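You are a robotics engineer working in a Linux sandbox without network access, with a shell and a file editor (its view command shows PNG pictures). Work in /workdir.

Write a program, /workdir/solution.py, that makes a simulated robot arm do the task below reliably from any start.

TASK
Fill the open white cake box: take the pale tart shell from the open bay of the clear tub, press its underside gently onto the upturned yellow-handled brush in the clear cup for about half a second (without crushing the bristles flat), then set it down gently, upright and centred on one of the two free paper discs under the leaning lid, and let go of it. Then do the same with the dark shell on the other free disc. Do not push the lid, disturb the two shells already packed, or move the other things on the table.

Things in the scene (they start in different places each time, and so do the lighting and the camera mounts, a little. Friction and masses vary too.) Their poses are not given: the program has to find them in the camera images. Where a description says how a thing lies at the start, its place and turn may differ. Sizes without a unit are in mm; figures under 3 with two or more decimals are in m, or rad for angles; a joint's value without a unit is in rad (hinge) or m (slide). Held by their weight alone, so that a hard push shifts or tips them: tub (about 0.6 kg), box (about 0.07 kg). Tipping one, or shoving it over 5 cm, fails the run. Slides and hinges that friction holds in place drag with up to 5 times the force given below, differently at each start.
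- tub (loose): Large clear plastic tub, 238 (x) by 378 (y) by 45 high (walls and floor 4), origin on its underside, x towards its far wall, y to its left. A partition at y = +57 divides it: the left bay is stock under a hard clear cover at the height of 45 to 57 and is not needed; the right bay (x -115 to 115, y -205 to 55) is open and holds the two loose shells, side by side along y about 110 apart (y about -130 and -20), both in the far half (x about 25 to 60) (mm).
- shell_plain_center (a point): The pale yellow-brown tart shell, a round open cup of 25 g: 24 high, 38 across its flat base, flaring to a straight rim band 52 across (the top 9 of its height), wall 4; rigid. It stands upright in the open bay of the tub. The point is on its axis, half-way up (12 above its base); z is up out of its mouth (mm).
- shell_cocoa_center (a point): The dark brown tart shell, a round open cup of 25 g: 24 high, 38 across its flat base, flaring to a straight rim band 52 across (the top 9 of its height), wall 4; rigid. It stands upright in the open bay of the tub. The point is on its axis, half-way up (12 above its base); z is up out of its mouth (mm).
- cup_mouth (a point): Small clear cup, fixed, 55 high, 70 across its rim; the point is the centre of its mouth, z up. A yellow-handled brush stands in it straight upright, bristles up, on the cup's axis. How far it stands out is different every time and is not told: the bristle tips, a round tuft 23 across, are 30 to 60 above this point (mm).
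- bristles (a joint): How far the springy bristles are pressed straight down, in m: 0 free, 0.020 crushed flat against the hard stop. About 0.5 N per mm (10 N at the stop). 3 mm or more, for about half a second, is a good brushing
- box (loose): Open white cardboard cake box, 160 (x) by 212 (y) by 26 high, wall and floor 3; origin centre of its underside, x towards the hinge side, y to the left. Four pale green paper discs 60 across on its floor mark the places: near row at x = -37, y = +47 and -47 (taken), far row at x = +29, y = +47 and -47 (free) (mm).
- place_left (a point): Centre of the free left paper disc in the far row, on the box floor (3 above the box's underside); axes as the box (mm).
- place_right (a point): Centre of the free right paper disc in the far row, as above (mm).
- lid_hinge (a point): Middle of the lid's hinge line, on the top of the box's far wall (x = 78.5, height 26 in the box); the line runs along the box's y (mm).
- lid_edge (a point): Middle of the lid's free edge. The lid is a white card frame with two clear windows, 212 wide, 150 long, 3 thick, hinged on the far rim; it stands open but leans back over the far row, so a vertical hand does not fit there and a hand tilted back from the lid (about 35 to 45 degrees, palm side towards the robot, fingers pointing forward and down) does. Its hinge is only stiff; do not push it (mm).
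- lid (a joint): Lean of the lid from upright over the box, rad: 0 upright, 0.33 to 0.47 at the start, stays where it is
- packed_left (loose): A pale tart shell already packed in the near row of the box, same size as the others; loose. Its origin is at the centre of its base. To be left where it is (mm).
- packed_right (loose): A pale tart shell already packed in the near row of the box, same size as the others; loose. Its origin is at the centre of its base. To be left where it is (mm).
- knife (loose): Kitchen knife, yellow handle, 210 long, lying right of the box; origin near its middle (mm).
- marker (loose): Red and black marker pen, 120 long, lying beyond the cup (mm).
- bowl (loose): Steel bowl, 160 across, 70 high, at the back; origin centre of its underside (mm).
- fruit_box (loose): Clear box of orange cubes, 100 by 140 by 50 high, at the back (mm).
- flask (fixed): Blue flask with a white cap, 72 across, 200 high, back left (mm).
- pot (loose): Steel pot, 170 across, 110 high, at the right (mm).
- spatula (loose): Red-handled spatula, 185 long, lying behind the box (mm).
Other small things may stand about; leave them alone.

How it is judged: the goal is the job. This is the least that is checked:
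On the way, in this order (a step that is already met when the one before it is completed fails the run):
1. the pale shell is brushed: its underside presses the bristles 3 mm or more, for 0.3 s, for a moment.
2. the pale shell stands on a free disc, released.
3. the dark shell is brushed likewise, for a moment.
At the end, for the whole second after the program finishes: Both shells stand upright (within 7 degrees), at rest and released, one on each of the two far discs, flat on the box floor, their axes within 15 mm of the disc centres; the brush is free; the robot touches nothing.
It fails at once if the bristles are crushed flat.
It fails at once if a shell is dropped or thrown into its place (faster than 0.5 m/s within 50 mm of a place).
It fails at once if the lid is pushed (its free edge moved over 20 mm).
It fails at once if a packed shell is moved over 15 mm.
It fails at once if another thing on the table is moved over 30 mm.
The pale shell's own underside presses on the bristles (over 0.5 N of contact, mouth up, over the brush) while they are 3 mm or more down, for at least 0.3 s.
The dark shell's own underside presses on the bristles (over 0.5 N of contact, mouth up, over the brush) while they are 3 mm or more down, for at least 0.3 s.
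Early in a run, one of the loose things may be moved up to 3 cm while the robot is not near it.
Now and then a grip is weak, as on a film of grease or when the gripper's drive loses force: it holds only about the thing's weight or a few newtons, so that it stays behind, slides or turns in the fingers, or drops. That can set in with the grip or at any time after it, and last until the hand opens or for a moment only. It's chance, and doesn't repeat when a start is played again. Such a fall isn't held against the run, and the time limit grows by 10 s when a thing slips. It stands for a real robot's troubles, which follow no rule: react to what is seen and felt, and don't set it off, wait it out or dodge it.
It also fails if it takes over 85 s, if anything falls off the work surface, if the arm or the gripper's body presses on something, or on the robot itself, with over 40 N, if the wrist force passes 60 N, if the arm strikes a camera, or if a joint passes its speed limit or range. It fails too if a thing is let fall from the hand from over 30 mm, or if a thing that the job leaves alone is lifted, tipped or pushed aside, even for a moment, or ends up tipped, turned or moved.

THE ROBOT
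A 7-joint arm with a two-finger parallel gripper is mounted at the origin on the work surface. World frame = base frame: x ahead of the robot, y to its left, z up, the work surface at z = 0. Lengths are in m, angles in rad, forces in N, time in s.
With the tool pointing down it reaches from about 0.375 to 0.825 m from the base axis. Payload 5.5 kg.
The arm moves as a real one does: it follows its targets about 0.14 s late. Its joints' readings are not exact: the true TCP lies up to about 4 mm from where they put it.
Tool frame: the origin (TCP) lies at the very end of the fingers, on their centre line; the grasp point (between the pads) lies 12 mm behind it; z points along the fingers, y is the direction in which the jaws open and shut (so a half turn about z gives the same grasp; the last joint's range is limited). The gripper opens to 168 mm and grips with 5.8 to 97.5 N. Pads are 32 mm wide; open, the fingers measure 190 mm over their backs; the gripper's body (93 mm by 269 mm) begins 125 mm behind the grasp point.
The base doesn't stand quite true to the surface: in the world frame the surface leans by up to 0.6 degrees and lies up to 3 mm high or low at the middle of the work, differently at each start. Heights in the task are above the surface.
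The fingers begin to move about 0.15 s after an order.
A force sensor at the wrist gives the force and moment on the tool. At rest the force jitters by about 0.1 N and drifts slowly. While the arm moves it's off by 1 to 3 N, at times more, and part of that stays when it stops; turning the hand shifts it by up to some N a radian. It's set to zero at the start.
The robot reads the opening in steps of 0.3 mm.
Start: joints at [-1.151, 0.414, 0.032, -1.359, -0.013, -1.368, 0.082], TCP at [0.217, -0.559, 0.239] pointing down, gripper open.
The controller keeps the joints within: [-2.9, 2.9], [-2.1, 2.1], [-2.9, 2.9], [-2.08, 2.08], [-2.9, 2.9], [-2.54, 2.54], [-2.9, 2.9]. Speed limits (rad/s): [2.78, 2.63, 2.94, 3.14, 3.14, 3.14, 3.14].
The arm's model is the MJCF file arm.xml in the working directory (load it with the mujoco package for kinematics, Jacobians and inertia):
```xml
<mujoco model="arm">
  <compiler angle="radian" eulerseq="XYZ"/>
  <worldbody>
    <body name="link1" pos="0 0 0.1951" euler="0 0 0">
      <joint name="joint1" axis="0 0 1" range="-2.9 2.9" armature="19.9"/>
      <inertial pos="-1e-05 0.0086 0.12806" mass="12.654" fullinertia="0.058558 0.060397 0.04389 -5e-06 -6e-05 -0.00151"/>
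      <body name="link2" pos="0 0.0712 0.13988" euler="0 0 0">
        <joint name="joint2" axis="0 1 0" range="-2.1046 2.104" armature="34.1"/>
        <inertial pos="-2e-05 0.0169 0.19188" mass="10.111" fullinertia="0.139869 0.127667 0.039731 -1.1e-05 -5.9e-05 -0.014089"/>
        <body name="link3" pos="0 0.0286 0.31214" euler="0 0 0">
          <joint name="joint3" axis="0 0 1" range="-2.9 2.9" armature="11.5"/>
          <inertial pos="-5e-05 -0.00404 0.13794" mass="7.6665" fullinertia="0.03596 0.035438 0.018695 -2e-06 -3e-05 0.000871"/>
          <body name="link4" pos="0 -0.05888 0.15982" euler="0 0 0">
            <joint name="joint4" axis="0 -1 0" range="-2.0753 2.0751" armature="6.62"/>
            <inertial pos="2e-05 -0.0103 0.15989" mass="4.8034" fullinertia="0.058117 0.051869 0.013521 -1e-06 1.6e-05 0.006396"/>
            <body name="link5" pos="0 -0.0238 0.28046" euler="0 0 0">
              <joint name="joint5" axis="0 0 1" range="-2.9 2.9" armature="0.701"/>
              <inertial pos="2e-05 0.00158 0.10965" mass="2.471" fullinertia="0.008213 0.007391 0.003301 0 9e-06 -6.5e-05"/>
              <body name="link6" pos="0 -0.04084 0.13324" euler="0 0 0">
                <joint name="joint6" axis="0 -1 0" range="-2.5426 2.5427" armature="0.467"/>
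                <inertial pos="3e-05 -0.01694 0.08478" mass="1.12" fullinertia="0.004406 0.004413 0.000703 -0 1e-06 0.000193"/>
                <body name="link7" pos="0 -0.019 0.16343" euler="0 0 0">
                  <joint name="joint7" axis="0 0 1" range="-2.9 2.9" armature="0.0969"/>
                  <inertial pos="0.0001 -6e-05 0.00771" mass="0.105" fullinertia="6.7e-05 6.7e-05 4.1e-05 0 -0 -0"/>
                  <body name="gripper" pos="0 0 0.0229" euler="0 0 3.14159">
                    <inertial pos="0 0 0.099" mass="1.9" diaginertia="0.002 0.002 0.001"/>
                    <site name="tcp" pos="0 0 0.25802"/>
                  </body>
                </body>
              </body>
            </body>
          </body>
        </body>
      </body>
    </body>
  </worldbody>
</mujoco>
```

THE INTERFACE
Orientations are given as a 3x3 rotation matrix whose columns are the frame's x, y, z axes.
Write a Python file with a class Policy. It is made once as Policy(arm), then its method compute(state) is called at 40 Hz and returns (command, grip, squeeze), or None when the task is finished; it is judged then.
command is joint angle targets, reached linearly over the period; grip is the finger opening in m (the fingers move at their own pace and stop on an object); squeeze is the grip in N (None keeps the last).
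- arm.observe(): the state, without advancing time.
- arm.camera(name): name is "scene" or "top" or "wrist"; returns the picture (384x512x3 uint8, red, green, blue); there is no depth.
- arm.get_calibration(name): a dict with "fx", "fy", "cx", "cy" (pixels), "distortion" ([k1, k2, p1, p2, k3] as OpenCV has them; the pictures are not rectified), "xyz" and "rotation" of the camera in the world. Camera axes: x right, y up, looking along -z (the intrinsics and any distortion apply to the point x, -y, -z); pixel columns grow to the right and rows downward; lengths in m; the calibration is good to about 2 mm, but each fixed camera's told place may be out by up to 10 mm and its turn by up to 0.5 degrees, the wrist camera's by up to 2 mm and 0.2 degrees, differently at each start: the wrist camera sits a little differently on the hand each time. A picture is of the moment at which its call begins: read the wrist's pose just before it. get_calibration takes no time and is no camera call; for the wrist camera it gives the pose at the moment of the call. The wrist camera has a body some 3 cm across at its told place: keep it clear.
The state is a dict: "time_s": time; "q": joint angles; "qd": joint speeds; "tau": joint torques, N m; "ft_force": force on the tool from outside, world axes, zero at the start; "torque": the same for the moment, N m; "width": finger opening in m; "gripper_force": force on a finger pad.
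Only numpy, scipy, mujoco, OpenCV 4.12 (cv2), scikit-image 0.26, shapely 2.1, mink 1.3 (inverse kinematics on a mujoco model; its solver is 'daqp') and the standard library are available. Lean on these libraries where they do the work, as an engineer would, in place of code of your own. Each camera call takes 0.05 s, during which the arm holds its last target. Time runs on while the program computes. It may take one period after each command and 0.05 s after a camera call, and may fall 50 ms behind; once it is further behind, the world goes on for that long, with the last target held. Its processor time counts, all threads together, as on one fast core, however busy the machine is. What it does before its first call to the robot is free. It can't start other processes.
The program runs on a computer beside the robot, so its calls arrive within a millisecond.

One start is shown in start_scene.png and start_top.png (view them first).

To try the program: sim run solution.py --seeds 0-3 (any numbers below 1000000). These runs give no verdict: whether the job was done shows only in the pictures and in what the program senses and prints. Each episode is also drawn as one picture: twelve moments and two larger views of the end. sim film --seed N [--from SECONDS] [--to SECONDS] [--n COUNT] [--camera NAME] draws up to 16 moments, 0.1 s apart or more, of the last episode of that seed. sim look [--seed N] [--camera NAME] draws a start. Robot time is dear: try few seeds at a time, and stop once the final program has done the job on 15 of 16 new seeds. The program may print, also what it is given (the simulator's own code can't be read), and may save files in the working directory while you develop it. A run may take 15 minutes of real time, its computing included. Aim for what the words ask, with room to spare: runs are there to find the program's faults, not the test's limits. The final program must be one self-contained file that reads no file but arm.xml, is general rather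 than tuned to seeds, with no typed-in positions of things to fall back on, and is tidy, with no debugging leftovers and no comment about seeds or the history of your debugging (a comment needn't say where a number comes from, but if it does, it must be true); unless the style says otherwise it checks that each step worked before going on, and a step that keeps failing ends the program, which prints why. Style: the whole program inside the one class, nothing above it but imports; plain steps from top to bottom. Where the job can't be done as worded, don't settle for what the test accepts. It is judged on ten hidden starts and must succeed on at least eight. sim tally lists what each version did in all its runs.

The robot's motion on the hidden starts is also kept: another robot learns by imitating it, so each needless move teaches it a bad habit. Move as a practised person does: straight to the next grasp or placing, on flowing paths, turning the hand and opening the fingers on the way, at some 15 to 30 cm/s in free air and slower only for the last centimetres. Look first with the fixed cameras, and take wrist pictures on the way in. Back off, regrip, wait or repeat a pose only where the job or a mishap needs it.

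```bash
cd /workdir; ls -la; cat arm.xml | head -5; sim --help; nproc; python -V
```

View /workdir/start_scene.png

View /workdir/start_top.png

```text
total 528
drwxr-xr-x  3 agent agent   4096 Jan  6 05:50 .
drwxr-xr-x 23 root  root    4096 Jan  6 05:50 ..
-rw-r--r--  1 agent agent   2422 Jan  1  1970 arm.xml
drwxr-xr-x  2 agent agent   4096 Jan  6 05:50 pics
-rw-r--r--  1 agent agent 282766 Jan  1  1970 start_scene.png
-rw-r--r--  1 agent agent 235190 Jan  1  1970 start_top.png
<mujoco model="arm">
  <compiler angle="radian" eulerseq="XYZ"/>
  <worldbody>
    <body name="link1" pos="0 0 0.1951" euler="0 0 0">
      <joint name="joint1" axis="0 0 1" range="-2.9 2.9" armature="19.9"/>
usage: sim [-h] {run,look,film,tally} ...

positional arguments:
  {run,look,film,tally}

options:
  -h, --help            show this help message and exit
4
Python 3.13.15
```

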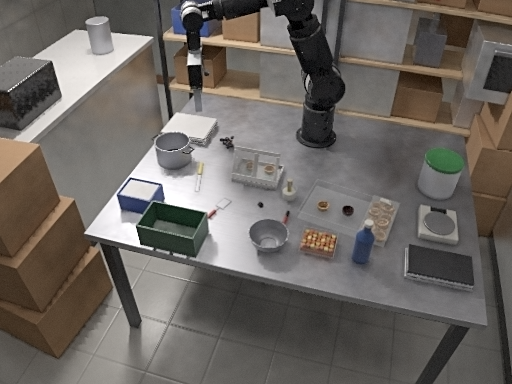

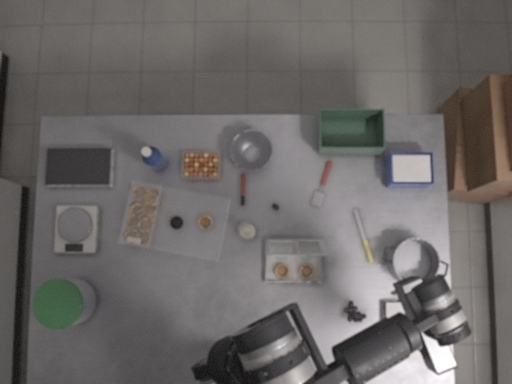

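```bash
cd /workdir; for c in run look film tally; do sim $c --help; done; ls pics; for s in 0 1 2 3; do sim look --seed $s --camera top; done; sim look --seed 0 --camera wrist; ls pics
```

```text
usage: sim run [-h] [--seeds SEEDS] [--film] program

positional arguments:
  program

options:
  -h, --help     show this help message and exit
  --seeds SEEDS
  --film
usage: sim look [-h] [--seed SEED] [--camera CAMERA]

options:
  -h, --help       show this help message and exit
  --seed SEED
  --camera CAMERA
usage: sim film [-h] [--seed SEED] [--from START] [--to STOP] [--n N]
                [--camera CAMERA]

options:
  -h, --help       show this help message and exit
  --seed SEED
  --from START
  --to STOP
  --n N
  --camera CAMERA
usage: sim tally [-h] [program]

positional arguments:
  program

options:
  -h, --help  show this help message and exit
picture: /workdir/pics/look_1.png
picture: /workdir/pics/look_2.png
picture: /workdir/pics/look_3.png
picture: /workdir/pics/look_4.png
picture: /workdir/pics/look_5.png
look_1.png
look_2.png
look_3.png
look_4.png
look_5.png
```

```bash
cd /workdir; mkdir -p d; cat > grab.py <<'E'
import pickle, numpy as np, os, time
class Policy:
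    def __init__(s, arm):
        s.arm=arm
    def compute(s, st):
        d={'st':st}
        for n in ['top','scene','wrist']:
            d[n]=(s.arm.get_calibration(n), s.arm.camera(n))
            print(n,d[n][0])
        print(st)
        k=len([f for f in os.listdir('d') if f.startswith('start')])
        pickle.dump(d,open('d/start_%d_%d.pkl'%(k,os.getpid()),'wb'))
        return None
E
time sim run grab.py --seeds 0-0; ls d; python -c "
import cv2,numpy as np
ims=[cv2.imread(f'pics/look_{i}.png') for i in range(1,6)]
print([i.shape for i in ims])
cv2.imwrite('d/m.png',np.vstack([np.hstack([cv2.resize(i[100:330,90:400],None,fx=2.5,fy=2.5,interpolation=cv2.INTER_CUBIC) for i in ims[k:k+2]]) for k in (0,2)]))"
```

View /workdir/d/m.png

View /workdir/pics/look_5.png

```text
seed 0: ran (1.45 s)
  peaks (forces smoothed over 0.04 s; joint_speed as a share of its limit): {'wrist_N': 0.09, 'joint_speed': 0.0}
  printed:
    top {'fx': 511.69280269572494, 'fy': 511.69280269572494, 'cx': 268.6989227663095, 'cy': 194.12536117857877, 'distortion': array([-0.07291531,  0.        ,  0.        ,  0.        ,  0.        ]), 'xyz': array([ 0.36350951, -0.1443092 ,  1.9414143 ]), 'rotation': array([[ 0.00814849,  0.98978308, -0.14234837],
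           [-0.99995524,  0.00738084, -0.0059199 ],
           [-0.00480877,  0.14239024,  0.98979892]])}
    scene {'fx': 435.37459514284444, 'fy': 435.37459514284444, 'cx': 259.996692420693, 'cy': 194.26668485416369, 'distortion': array([-0.12720117,  0.        ,  0.        ,  0.        ,  0.        ]), 'xyz': array([1.95145457, 0.20088444, 1.31927324]), 'rotation': array([[-0.25443816, -0.63197761,  0.73202837],
           [ 0.9669613 , -0.17855202,  0.18194783],
           [ 0.01571819,  0.75413757,  0.65652834]])}
    wrist {'fx': 289.3161057148655, 'fy': 289.3161057148655, 'cx': 253.74774272271495, 'cy': 191.5660863165445, 'distortion': array([-0.06521655,  0.        ,  0.        ,  0.        ,  0.        ]), 'xyz': array([ 0.23873166, -0.62020691,  0.47577115]), 'rotation': array([[-9.31692289e-01,  3.56918649e-01,  6.75170876e-02],
           [-3.63248293e-01, -9.15253748e-01, -1.74244814e-01],
           [-3.95956259e-04, -1.86868017e-01,  9.82384949e-01]])}
    {'time_s': 0.0, 'q': array([-1.15050289,  0.4145536 ,  0.0321596 , -1.35974964, -0.013124  ,
           -1.36841478,  0.08150955]), 'qd': array([-2.63053607e-03, -1.02934236e-03, -2.38193048e-03, -2.56369931e-05,
            1.20645733e-03,  3.99774969e-03,  1.38479937e-04]), 'tau': array([-2.50387044e-01, -8.85059997e+01, -3.62283625e+00,  3.54311559e+01,
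           -1.76651398e+00,  2.24528339e-02,  2.02702891e-02]), 'ft_force': array([0., 0., 0.]), 'torque': array([-0.0024086 , -0.00155797, -0.00362291]), 'gripper_force': 0.0, 'width': 0.16775099999999998}
1 run
start_0_1183.pkl
[(384, 512, 3), (384, 512, 3), (384, 512, 3), (384, 512, 3), (384, 512, 3)]

real	0m2.610s
user	0m0.050s
sys	0m0.000s
```

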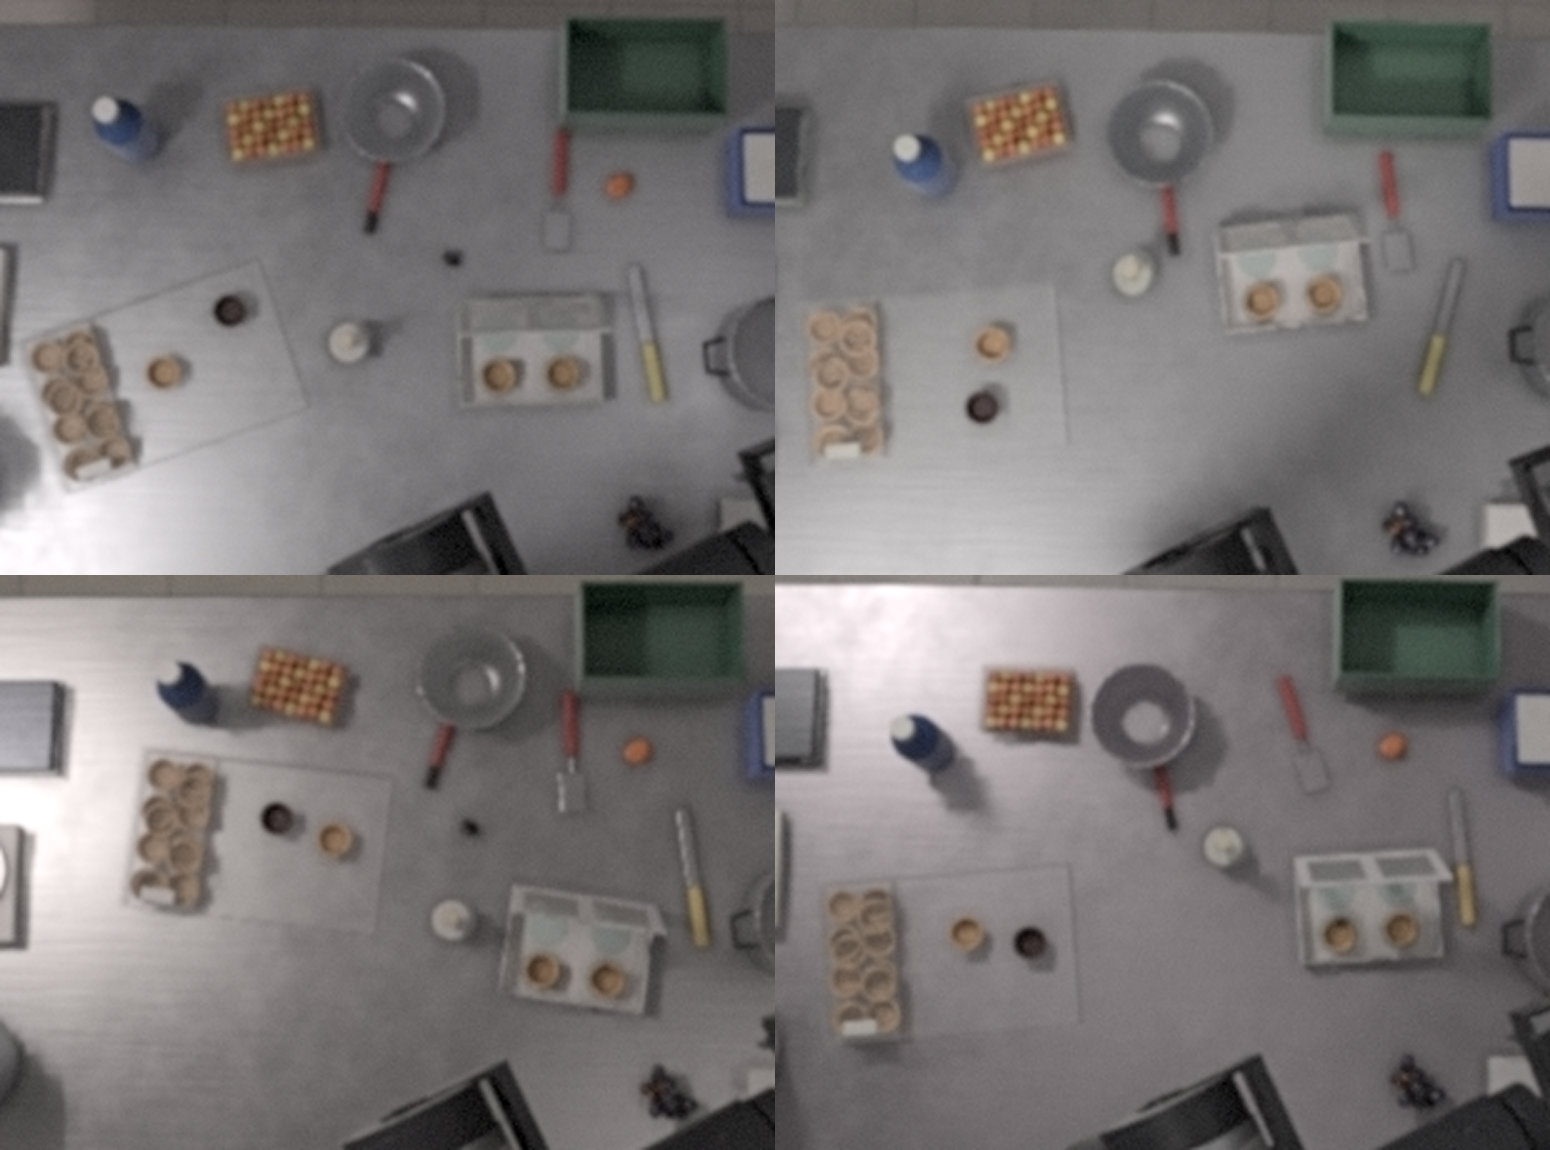

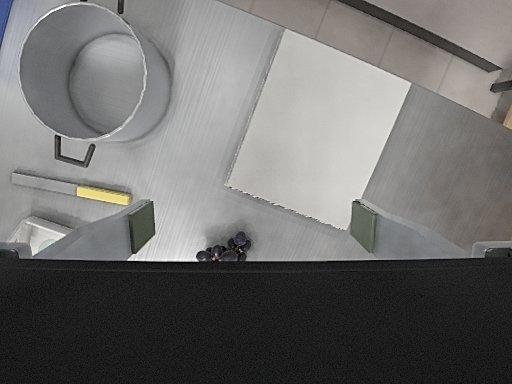

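```bash
cd /workdir; cat > kin.py <<'E'
import mujoco, numpy as np, pickle, glob
np.set_printoptions(precision=4,suppress=True,linewidth=150)
m=mujoco.MjModel.from_xml_path('arm.xml'); d=mujoco.MjData(m)
def fk(q):
    d.qpos[:]=q; mujoco.mj_kinematics(m,d); return d.site_xpos[0].copy(), d.site_xmat[0].reshape(3,3).copy()
if __name__=='__main__':
    D=pickle.load(open(glob.glob('d/start_0*')[0],'rb'))
    p,R=fk(D['st']['q']);print(p,R,sep='\n')
    c=D['wrist'][0];print(R.T@(c['xyz']-p));print(R.T@c['rotation'])
    print(d.xpos)
E
python kin.py; for s in 0 1 2 3; do sim look --seed $s --camera scene; done;  python -c "
import cv2,numpy as np
ims=[cv2.imread(f'pics/look_{i}.png') for i in range(6,10)]
cv2.imwrite('d/m.png',np.vstack([np.hstack([cv2.resize(i[60:280,150:410],None,fx=3,fy=3,interpolation=cv2.INTER_CUBIC) for i in ims[k:k+2]]) for k in (0,2)]))"
```

View /workdir/d/m.png

```text
[ 0.2174 -0.559   0.238 ]
[[ 0.3624 -0.932  -0.0003]
 [-0.932  -0.3624  0.0009]
 [-0.0009 -0.     -1.    ]]
[ 0.0646  0.0023 -0.2378]
[[ 0.0009  0.9826  0.186 ]
 [ 1.     -0.0009  0.0002]
 [ 0.0004  0.186  -0.9826]]
[[ 0.      0.      0.    ]
 [ 0.      0.      0.1951]
 [ 0.065   0.0291  0.335 ]
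 [ 0.1424 -0.0741  0.6207]
 [ 0.1157 -0.1584  0.7662]
 [ 0.2143 -0.4158  0.7093]
 [ 0.2346 -0.551   0.6824]
 [ 0.2175 -0.5592  0.5189]
 [ 0.2175 -0.5592  0.496 ]]
picture: /workdir/pics/look_6.png
picture: /workdir/pics/look_7.png
picture: /workdir/pics/look_8.png
picture: /workdir/pics/look_9.png
```

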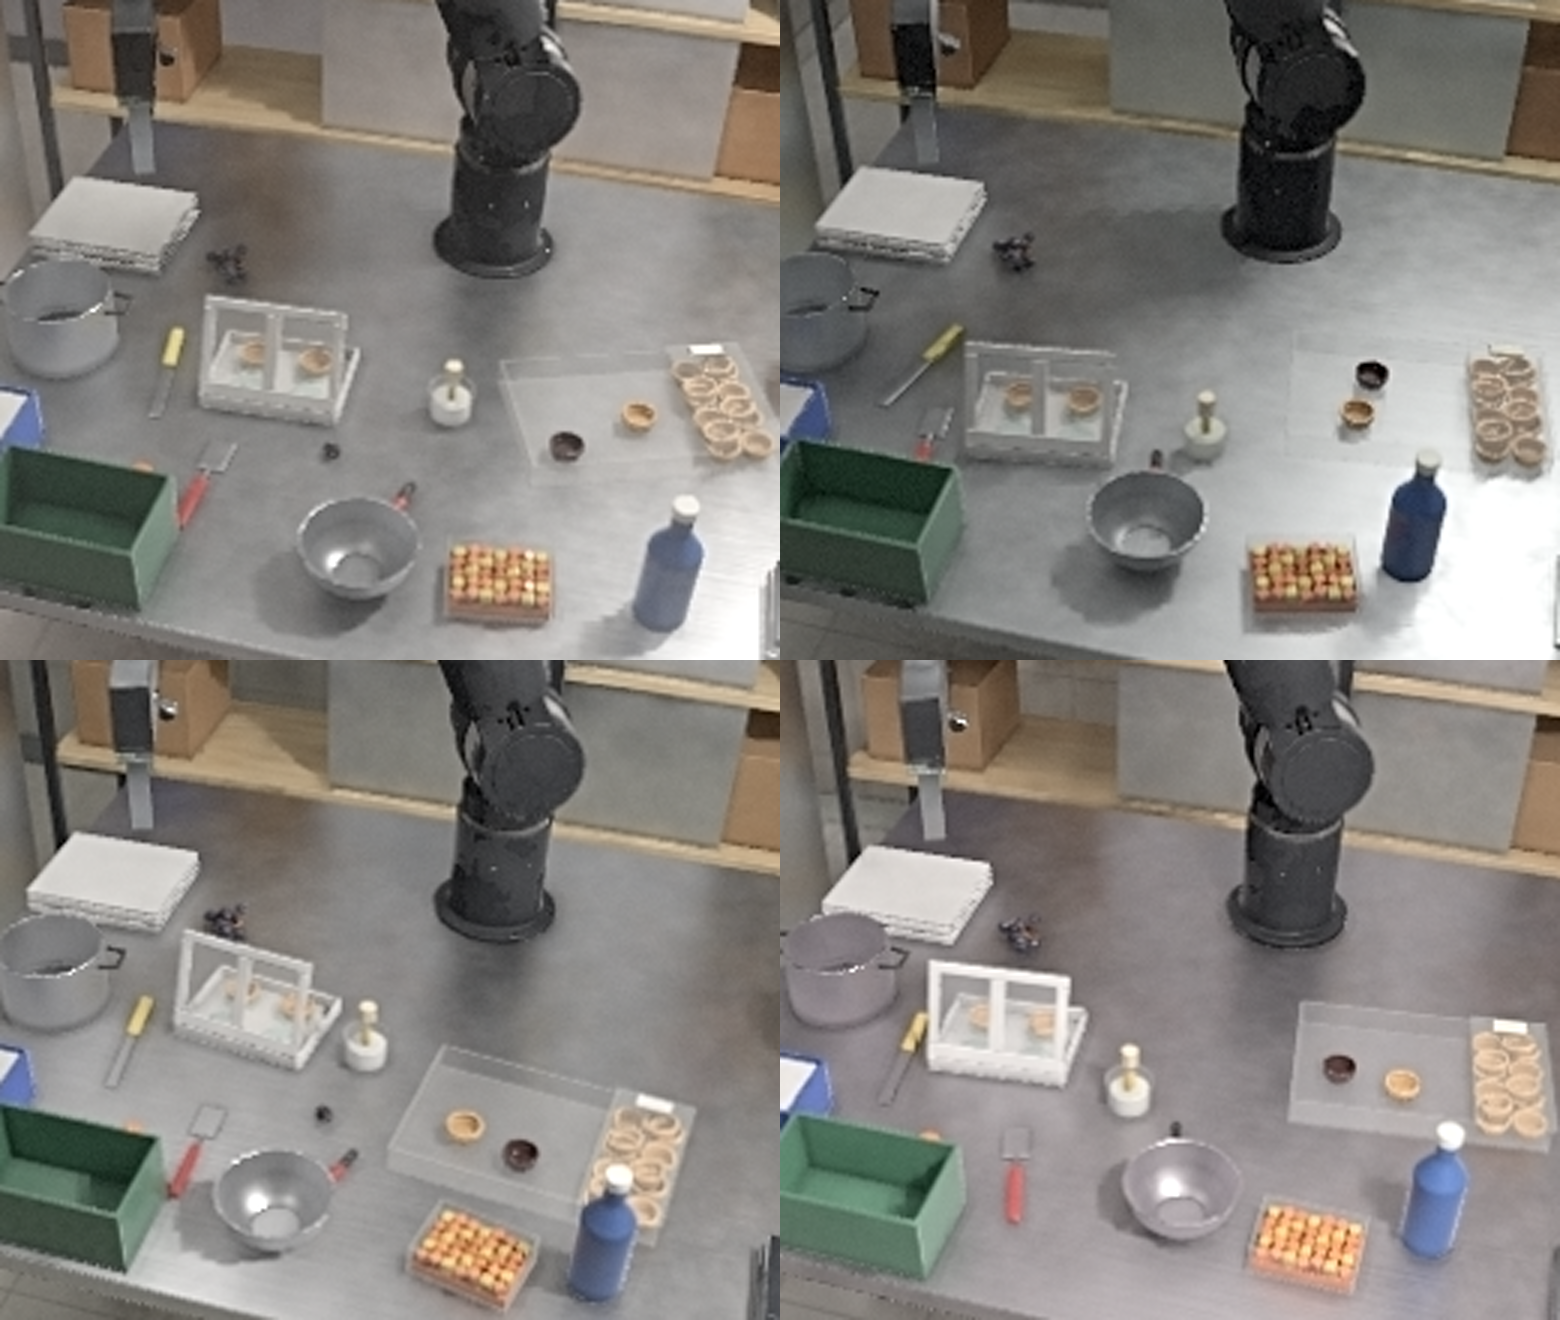

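```bash
cd /workdir; cat > t.py <<'E'
from kin import *
import cv2
D=pickle.load(open(glob.glob('d/start_0*')[0],'rb'))
def ray(c,uv):
    K=np.array([[c['fx'],0,c['cx']],[0,c['fy'],c['cy']],[0,0,1]])
    x,y=cv2.undistortPoints(np.array([[uv]],float),K,c['distortion'])[0,0]
    return c['rotation']@[x,-y,-1]
def hit(c,uv,z):
    r=ray(c,uv);return c['xyz']+r*(z-c['xyz'][2])/r[2]
c=D['top'][0]
for n,uv in dict(pl=(500,375),pr=(564,375),cup=(349,342),pale=(164,372),dark=(230,310),flask=(130,140)).items():
    print(n,hit(c,(uv[0]/2.5+90,uv[1]/2.5+100),0.02))
E
python t.py; for s in $(seq 4 27); do sim look --seed $s --camera top >/dev/null; done; python -c "
import cv2,numpy as np
ims=[cv2.imread(f'pics/look_{i}.png') for i in range(10,34)]
cv2.imwrite('d/m.png',np.vstack([np.hstack([cv2.resize(i[120:330,80:400],None,fx=1.5,fy=1.5,interpolation=cv2.INTER_CUBIC) for i in ims[k:k+4]]) for k in range(0,24,4)]))"
```

View /workdir/d/m.png

```text
pl [ 0.4294 -0.2142  0.02  ]
pr [ 0.4301 -0.3099  0.02  ]
cup [0.4769 0.0126 0.02  ]
pale [0.4292 0.2904 0.02  ]
dark [0.5235 0.1935 0.02  ]
flask [0.7848 0.3573 0.02  ]
```

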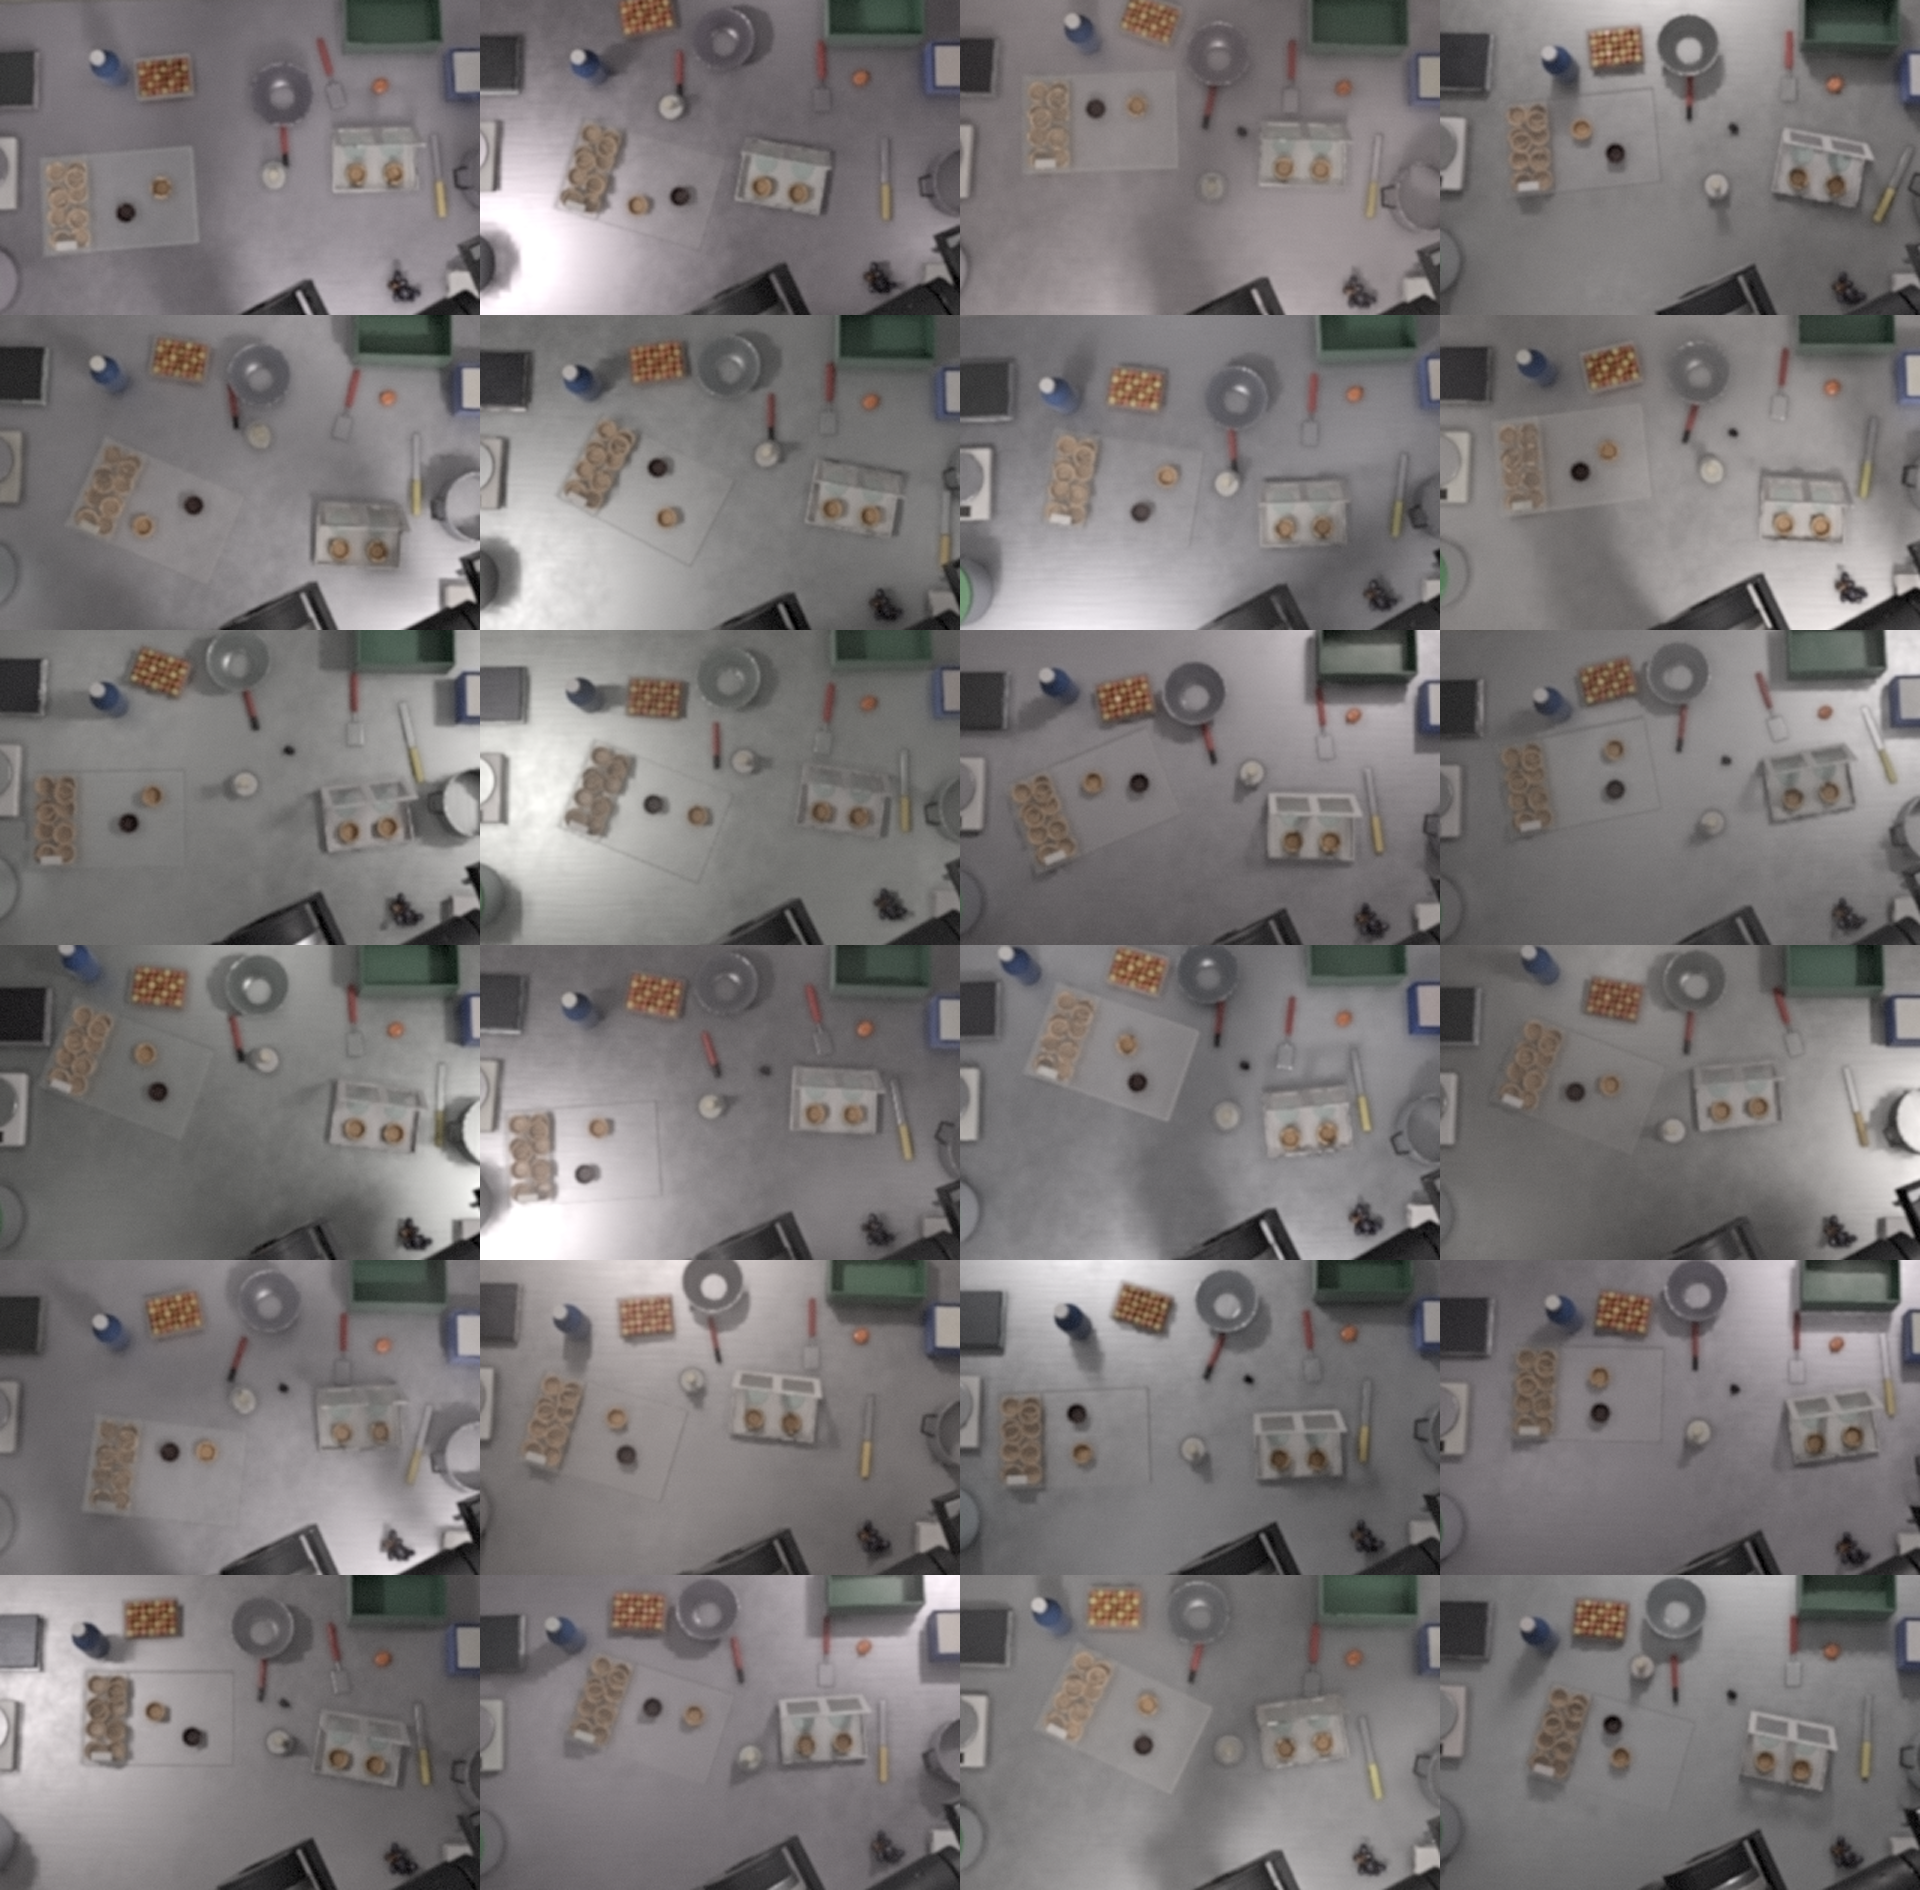

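```bash
cd /workdir; cat > reach.py <<'E'
from kin import *
from scipy.optimize import least_squares
from scipy.spatial.transform import Rotation as Ro
lim=np.array([2.9,2.1,2.9,2.075,2.9,2.54,2.9])-0.03
def hand(th,ps,flip=False):
    z=np.array([np.sin(th)*np.cos(ps),np.sin(th)*np.sin(ps),-np.cos(th)])
    y=np.array([np.sin(ps),-np.cos(ps),0])
    if flip:y=-y
    return np.c_[np.cross(y,z),y,z]
def ik(p,R,q0):
    def f(q):
        pp,RR=fk(q);return np.r_[pp-p,0.2*(RR-R).ravel()]
    r=least_squares(f,np.clip(q0,-lim+1e-3,lim-1e-3),bounds=(-lim,lim),max_nfev=60)
    return r.x,np.linalg.norm(r.fun)
if __name__=='__main__':
  rng=np.random.default_rng(0)
  for P in [(0.495,-0.214),(0.513,-0.145),(0.40,-0.27),(0.585,-0.12),(0.43,0.29),(0.38,0.15)]:
    for ps in (0,15,30):
      for th in (25,30,35,40,45,55):
        R=hand(np.radians(th),np.radians(ps)*(1 if P[1]<0 else -1));p=np.array([*P,0.03])+0.012*R[:,2]
        s=[ik(p,R,rng.uniform(-lim,lim)) for _ in range(14)]
        s.sort(key=lambda a:a[1])
        print(P,ps,th,'%.4f'%s[0][1],sum(a[1]<1e-4 for a in s),s[0][0].round(2))
E
python reach.py
```

```text
(0.495, -0.214) 0 25 0.0000 4 [-0.07  0.58 -0.63 -1.99  1.2  -0.59 -1.56]
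(0.495, -0.214) 0 30 0.0000 1 [ 0.01  0.72 -0.86 -2.03  1.55 -0.8  -1.89]
(0.495, -0.214) 0 35 0.0052 0 [ 1.59 -1.27 -1.39 -2.04  1.61  1.07 -2.55]
(0.495, -0.214) 0 40 0.0189 0 [ 1.52 -1.36  1.34  2.04 -1.8   0.66 -2.58]
(0.495, -0.214) 0 45 0.0328 0 [-0.08  1.29 -1.26 -2.04  2.03 -1.64 -2.19]
(0.495, -0.214) 0 55 0.0463 0 [ 1.29 -1.55  1.23  2.04 -1.86  0.34 -2.87]
(0.495, -0.214) 15 25 0.0000 2 [-0.55  0.42 -0.1  -2.04  0.8  -0.54 -1.56]
(0.495, -0.214) 15 30 0.0000 5 [-0.45  0.51 -0.35 -2.02  1.15 -0.66 -1.94]
(0.495, -0.214) 15 35 0.0000 2 [-0.48  0.57 -0.42 -2.04  1.34 -0.77 -2.19]
(0.495, -0.214) 15 40 0.0000 5 [-0.09  1.73  1.05  2.04 -0.85 -2.48 -1.82]
(0.495, -0.214) 15 45 0.0000 5 [-0.19  1.24  1.53  2.02 -1.36 -2.06 -2.36]
(0.495, -0.214) 15 55 0.0000 1 [ 1.22 -1.54  1.12  2.04 -1.34  0.22  2.66]
(0.495, -0.214) 30 25 0.0000 4 [ 1.81 -0.77  0.68  1.93 -0.06  0.47  1.84]
(0.495, -0.214) 30 30 0.0000 5 [-0.61  0.53 -0.19 -1.93  0.93 -0.77 -2.01]
(0.495, -0.214) 30 35 0.0000 2 [ 1.69 -0.91  0.99  2.    2.73 -0.36 -0.92]
(0.495, -0.214) 30 40 0.0000 5 [ 1.45 -1.51 -1.4  -1.81  1.95  1.09  2.7 ]
(0.495, -0.214) 30 45 0.0000 5 [ 1.47 -1.18  1.13  2.04  2.45 -0.32 -0.87]
(0.495, -0.214) 30 55 0.0000 6 [-1.16  0.74  0.05 -1.99  1.22 -1.01 -2.65]
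(0.513, -0.145) 0 25 0.0000 4 [ 0.41  1.47  1.14  1.98 -1.38 -1.91 -1.48]
(0.513, -0.145) 0 30 0.0014 0 [ 0.39  1.18 -1.32 -2.04  1.86 -1.23 -1.76]
(0.513, -0.145) 0 35 0.0193 0 [ 0.32  1.18 -1.31 -2.04  1.9  -1.3  -1.83]
(0.513, -0.145) 0 40 0.0373 0 [ 0.26  1.12  1.45  2.04 -1.45 -1.67 -1.82]
(0.513, -0.145) 0 45 0.0522 0 [ 0.15  1.24 -1.28 -2.04  2.   -1.5  -2.  ]
(0.513, -0.145) 0 55 0.0762 0 [-0.13  1.38 -1.2  -2.04  2.13 -1.84 -2.29]
(0.513, -0.145) 15 25 0.0000 4 [-0.2   0.46 -0.33 -2.04  0.97 -0.53 -1.56]
(0.513, -0.145) 15 30 0.0000 2 [-0.01  0.65 -0.72 -2.02  1.42 -0.78 -1.98]
(0.513, -0.145) 15 35 0.0000 1 [ 0.19  1.49  1.19  2.04 -1.22 -2.15 -1.91]
(0.513, -0.145) 15 40 0.0063 0 [ 1.58 -1.44  1.36  2.04 -1.74  0.65 -2.83]
(0.513, -0.145) 15 45 0.0187 0 [-0.02  1.21  1.53  2.04 -1.37 -1.99 -2.25]
(0.513, -0.145) 15 55 0.0256 0 [ 1.33 -1.58  1.15  2.04 -1.5   0.25  2.87]
(0.513, -0.145) 30 25 0.0000 3 [ 2.33 -0.53  0.49  2.   -2.87 -0.41 -1.18]
(0.513, -0.145) 30 30 0.0000 3 [-0.38  0.52 -0.3  -1.98  1.06 -0.73 -2.  ]
(0.513, -0.145) 30 35 0.0000 2 [ 0.02  1.15 -1.18 -1.89  1.72 -1.51 -2.36]
(0.513, -0.145) 30 40 0.0000 5 [ 1.58 -1.08  0.91  2.04 -0.33  0.23  1.91]
(0.513, -0.145) 30 45 0.0000 3 [-0.07  1.64  1.21  1.97 -0.95 -2.5  -2.11]
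(0.513, -0.145) 30 55 0.0000 2 [ 1.33 -1.81  1.33  1.94 -1.34  0.58  2.47]
(0.4, -0.27) 0 25 0.0000 1 [-0.21  0.66 -0.84 -2.04  1.33 -0.83 -1.93]
(0.4, -0.27) 0 30 0.0030 0 [-0.13  1.22 -1.34 -2.04  1.79 -1.51 -2.19]
(0.4, -0.27) 0 35 0.0140 0 [-0.23  1.26 -1.33 -2.04  1.83 -1.62 -2.28]
(0.4, -0.27) 0 40 0.0232 0 [-0.34  1.31 -1.31 -2.04  1.88 -1.75 -2.39]
(0.4, -0.27) 0 45 0.0299 0 [-0.44  1.38 -1.29 -2.04  1.93 -1.89 -2.49]
(0.4, -0.27) 0 55 0.0350 0 [-0.63  1.54 -1.21 -2.04  2.02 -2.15 -2.71]
(0.4, -0.27) 15 25 0.0000 5 [-0.17  1.06  1.53  1.9  -1.74 -1.74 -2.31]
(0.4, -0.27) 15 30 0.0000 4 [-0.58  0.57 -0.53 -2.02  1.17 -0.86 -2.2 ]
(0.4, -0.27) 15 35 0.0000 1 [-0.41  0.94  1.73  1.97 -1.77 -1.72 -2.53]
(0.4, -0.27) 15 40 0.0000 6 [ 1.13 -1.23  1.07  2.04 -0.81  0.39  2.25]
(0.4, -0.27) 15 45 0.0000 4 [ 1.18 -1.09 -1.84 -2.04  2.47  0.44  2.39]
(0.4, -0.27) 15 55 0.0000 1 [-0.64  1.44  1.56  1.99 -1.36 -2.44 -2.73]
(0.4, -0.27) 30 25 0.0000 7 [-0.67  0.53 -0.31 -1.94  0.83 -0.85 -2.08]
(0.4, -0.27) 30 30 0.0000 7 [-0.76  0.56 -0.32 -1.93  0.94 -0.92 -2.24]
(0.4, -0.27) 30 35 0.0000 5 [-0.64  0.79  2.08  1.85 -2.01 -1.55 -2.66]
(0.4, -0.27) 30 40 0.0000 6 [-1.17  0.56  0.02 -2.    0.92 -0.91 -2.38]
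(0.4, -0.27) 30 45 0.0000 7 [-1.17  0.65 -0.08 -1.96  1.02 -1.03 -2.53]
(0.4, -0.27) 30 55 0.0000 5 [ 1.07 -1.91 -1.28 -1.75  2.03  1.3   2.22]
(0.585, -0.12) 0 25 0.0000 3 [ 2.22 -0.81 -1.87 -1.85  1.94  0.84 -2.3 ]
(0.585, -0.12) 0 30 0.0000 2 [-0.07  0.48 -0.27 -2.04  1.15 -0.29 -1.34]
(0.585, -0.12) 0 35 0.0000 3 [ 0.16  0.66 -0.69 -2.04  1.74 -0.57 -1.87]
(0.585, -0.12) 0 40 0.0076 0 [ 1.95 -1.34  1.35  2.04 -2.09  0.87 -2.01]
(0.585, -0.12) 0 45 0.0262 0 [ 0.36  1.26 -1.28 -2.04  2.15 -1.33 -1.86]
(0.585, -0.12) 0 55 0.0558 0 [ 1.73 -1.68  1.45  2.04 -2.25  0.77 -2.32]
(0.585, -0.12) 15 25 0.0000 5 [ 2.29 -0.62  0.47  2.02  0.13  0.24  2.25]
(0.585, -0.12) 15 30 0.0000 4 [-0.36  0.45 -0.05 -2.03  0.99 -0.4  -1.54]
(0.585, -0.12) 15 35 0.0000 3 [ 1.91 -1.04  1.05  1.92 -1.41  0.36 -2.78]
(0.585, -0.12) 15 40 0.0000 6 [ 0.24  1.8   0.99  2.04 -0.72 -2.3  -1.43]
(0.585, -0.12) 15 45 0.0000 2 [ 0.05  0.99 -0.95 -2.04  1.97 -1.26 -2.34]
(0.585, -0.12) 15 55 0.0104 0 [ 1.58 -1.82  1.43  2.04 -2.14  0.64 -2.77]
(0.585, -0.12) 30 25 0.0000 4 [0.22 1.07 1.6  1.97 1.46 1.62 0.9 ]
(0.585, -0.12) 30 30 0.0000 6 [ 2.87 -0.47 -0.17  1.97 -2.16 -0.6  -1.74]
(0.585, -0.12) 30 35 0.0000 5 [ 0.17  1.61  1.13  1.82 -0.99 -2.27 -1.82]
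(0.585, -0.12) 30 40 0.0000 7 [ 0.05  1.12  1.65  1.83 -1.45 -1.83 -2.22]
(0.585, -0.12) 30 45 0.0000 6 [ 1.69 -1.28  1.03  1.9  -0.82  0.24  2.4 ]
(0.585, -0.12) 30 55 0.0000 4 [-0.82  0.74 -0.04 -2.04  1.52 -0.96 -2.69]
(0.43, 0.29) 0 25 0.0000 1 [-2.63 -0.47  0.37  2.04 -1.    0.58 -1.48]
(0.43, 0.29) 0 30 0.0000 5 [ 1.71  0.89 -0.94 -2.04  0.86 -0.29  0.29]
(0.43, 0.29) 0 35 0.0000 5 [ 1.77  1.8   1.02  2.04 -1.48 -1.56 -0.18]
(0.43, 0.29) 0 40 0.0060 0 [ 1.92  1.49 -1.38 -2.04  1.68 -0.68 -0.17]
(0.43, 0.29) 0 45 0.0132 0 [ 2.    1.6  -1.38 -2.04  1.69 -0.64 -0.04]
(0.43, 0.29) 0 55 0.0189 0 [ 2.17  1.87 -1.38 -2.04  1.69 -0.6   0.25]
(0.43, 0.29) 15 25 0.0000 7 [ 1.56  0.84  1.9   1.87 -2.4  -0.71  0.33]
(0.43, 0.29) 15 30 0.0000 6 [ 1.77  1.36  1.39  1.85 -1.91 -1.16  0.16]
(0.43, 0.29) 15 35 0.0000 5 [ 1.83  1.02 -0.92 -2.    0.42 -0.34  1.11]
(0.43, 0.29) 15 40 0.0000 2 [ 1.28  0.58 -0.29 -2.04  2.1   0.6  -0.93]
(0.43, 0.29) 15 45 0.0000 1 [ 1.99  1.82 -1.53 -1.92  1.52 -0.88  0.43]
(0.43, 0.29) 15 55 0.0000 5 [ 2.11  2.02  1.19  1.91 -1.77 -1.24  0.59]
(0.43, 0.29) 30 25 0.0000 8 [ 1.6   0.89 -0.82 -1.84  0.31 -0.61  1.29]
(0.43, 0.29) 30 30 0.0000 4 [ 1.76  1.32  1.35  1.99  1.11  1.15 -2.87]
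(0.43, 0.29) 30 35 0.0000 7 [ 1.83  1.46  1.29  2.    1.15  1.2  -2.82]
(0.43, 0.29) 30 40 0.0000 6 [ 1.55  0.76 -0.44 -2.04 -0.7  -0.63  2.35]
(0.43, 0.29) 30 45 0.0000 7 [ 1.93  1.35 -1.05 -1.81  0.48 -0.62  1.44]
(0.43, 0.29) 30 55 0.0000 6 [ 1.99  2.   -1.58 -1.69  1.21 -1.03  1.04]
(0.38, 0.15) 0 25 0.0419 0 [ 2.87 -1.14  1.38  2.04 -1.58  1.33 -1.36]
(0.38, 0.15) 0 30 0.0579 0 [ 1.6   1.25  1.3   2.04 -1.89 -1.26 -0.49]
(0.38, 0.15) 0 35 0.0724 0 [ 1.7   1.32  1.3   2.04 -1.89 -1.2  -0.35]
(0.38, 0.15) 0 40 0.0847 0 [ 1.82  1.44  1.3   2.04 -1.89 -1.16 -0.18]
(0.38, 0.15) 0 45 0.0935 0 [ 1.97  1.62  1.3   2.04 -1.89 -1.14  0.05]
(0.38, 0.15) 0 55 0.0974 0 [-2.51 -1.73  1.23  2.04 -1.95  2.38 -0.27]
(0.38, 0.15) 15 25 0.0239 0 [ 1.62  1.3   1.29  2.04 -1.91 -1.29 -0.21]
(0.38, 0.15) 15 30 0.0346 0 [ 1.71  1.37  1.29  2.04 -1.92 -1.24 -0.1 ]
(0.38, 0.15) 15 35 0.0431 0 [ 1.81  1.46  1.29  2.04 -1.92 -1.21  0.03]
(0.38, 0.15) 15 40 0.0481 0 [-2.87 -1.4   1.35  2.04 -1.76  1.94 -0.55]
(0.38, 0.15) 15 45 0.0533 0 [ 2.01  1.86 -1.5  -2.04  1.47 -0.95  0.41]
(0.38, 0.15) 15 55 0.0496 0 [ 2.26  2.07 -1.41 -2.04  1.4  -0.89  0.75]
(0.38, 0.15) 30 25 0.0026 0 [ 1.66  1.5  -1.51 -2.04  1.45 -1.06  0.16]
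(0.38, 0.15) 30 30 0.0079 0 [ 1.74  1.58 -1.52 -2.04  1.45 -1.03  0.27]
(0.38, 0.15) 30 35 0.0096 0 [ 1.84  1.53  1.27  2.04 -1.95 -1.24  0.31]
(0.38, 0.15) 30 40 0.0122 0 [ 1.91  1.77 -1.52 -2.04  1.44 -1.    0.5 ]
(0.38, 0.15) 30 45 0.0083 0 [-2.76 -1.54  1.35  2.04 -1.77  2.14 -0.2 ]
(0.38, 0.15) 30 55 0.0012 0 [-2.59 -1.5  -1.56 -2.04  1.62  2.51 -0.04]
```

```bash
cd /workdir; cat > ex1.py <<'E'
import pickle, numpy as np, os, sys, cv2
sys.path.insert(0,'/workdir')
from reach import *
class Policy:
    def __init__(s, arm):
        s.arm=arm; s.g=s.run()
        q0=np.array([-1.151, 0.414, 0.032, -1.359, -0.013, -1.368, 0.082])
        R=hand(np.radians(98),0);p=np.array([0.6,-0.144,1.2])
        qa,e=ik(p,R,np.array([-0.6,-0.1,0,-0.7,0.3,-0.9,-0.5]));print(qa,e)
        s.qs=[qa,qa+[0,0,0,0,0,0,np.pi/2]]
    def go(s,q,T,w):
        q0=s.q.copy();n=int(T*40)
        for i in range(1,n+16):
            u=min(1,i/n);s.q=q0+(q-q0)*(10*u**3-15*u**4+6*u**5);yield s.q,w,20
    def run(s):
        s.q=s.st['q'].copy();out=[]
        for q,w,T in [(s.qs[0],0.168,3),(s.qs[0],0.06,1),(s.qs[1],0.06,1.5)]:
            yield from s.go(q,T,w)
            d={'st':s.arm.observe()}
            for n in ['top','scene','wrist']: d[n]=(s.arm.get_calibration(n), s.arm.camera(n))
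            out.append(d)
        pickle.dump(out,open('d/ex1.pkl','wb'))
    def compute(s, st):
        s.st=st;return next(s.g,None)
E
sim run ex1.py --seeds 0; cat > t.py <<'E'
from kin import *
import cv2
O=pickle.load(open('d/ex1.pkl','rb'))
ims=[]
for k,D in enumerate(O):
    p,R=fk(D['st']['q']);c,im=D['top']
    a,b=np.meshgrid(np.arange(-160,160,.5)/1e3,np.arange(-330,20,.5)/1e3)
    ax=R[:,1] if k<2 else R[:,0]
    P=p+a[...,None]*ax+b[...,None]*R[:,2]
    X=(P-c['xyz'])@c['rotation'];x=X[...,0]/-X[...,2];y=X[...,1]/X[...,2];f=1+c['distortion'][0]*(x*x+y*y)
    o=cv2.remap(im,(c['cx']+c['fx']*x*f).astype('f'),(c['cy']+c['fy']*y*f).astype('f'),cv2.INTER_CUBIC)
    o=(255*(o/255.)**0.6).astype('uint8')
    for i in range(0,700,100): cv2.line(o,(0,660-i),(30,660-i),(255,0,0))
    ims.append(o[...,::-1]);print(D['st']['width'],R.T@(c['xyz']-p))
cv2.imwrite('d/m.png',np.hstack(ims))
E
python t.py; ls pics | tail -3
```

View /workdir/d/m.png

```text
seed 0: ran (8.37 s)
  peaks (forces smoothed over 0.04 s; joint_speed as a share of its limit): {'wrist_N': 1.59, 'joint_speed': 0.61}
  printed:
    [-0.4741 -0.0558 -0.1021 -0.6046  0.7031 -0.989  -0.3524] 9.854303104103735e-12
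seed 0 drawn, picture: /workdir/pics/film_2_0.png
1 run
0.16775099999999998 [ 0.7676 -0.0005 -0.1321]
0.059841 [ 0.7671  0.0004 -0.131 ]
0.059841 [ 0.0006 -0.7671 -0.1309]
look_7.png
look_8.png
look_9.png
```

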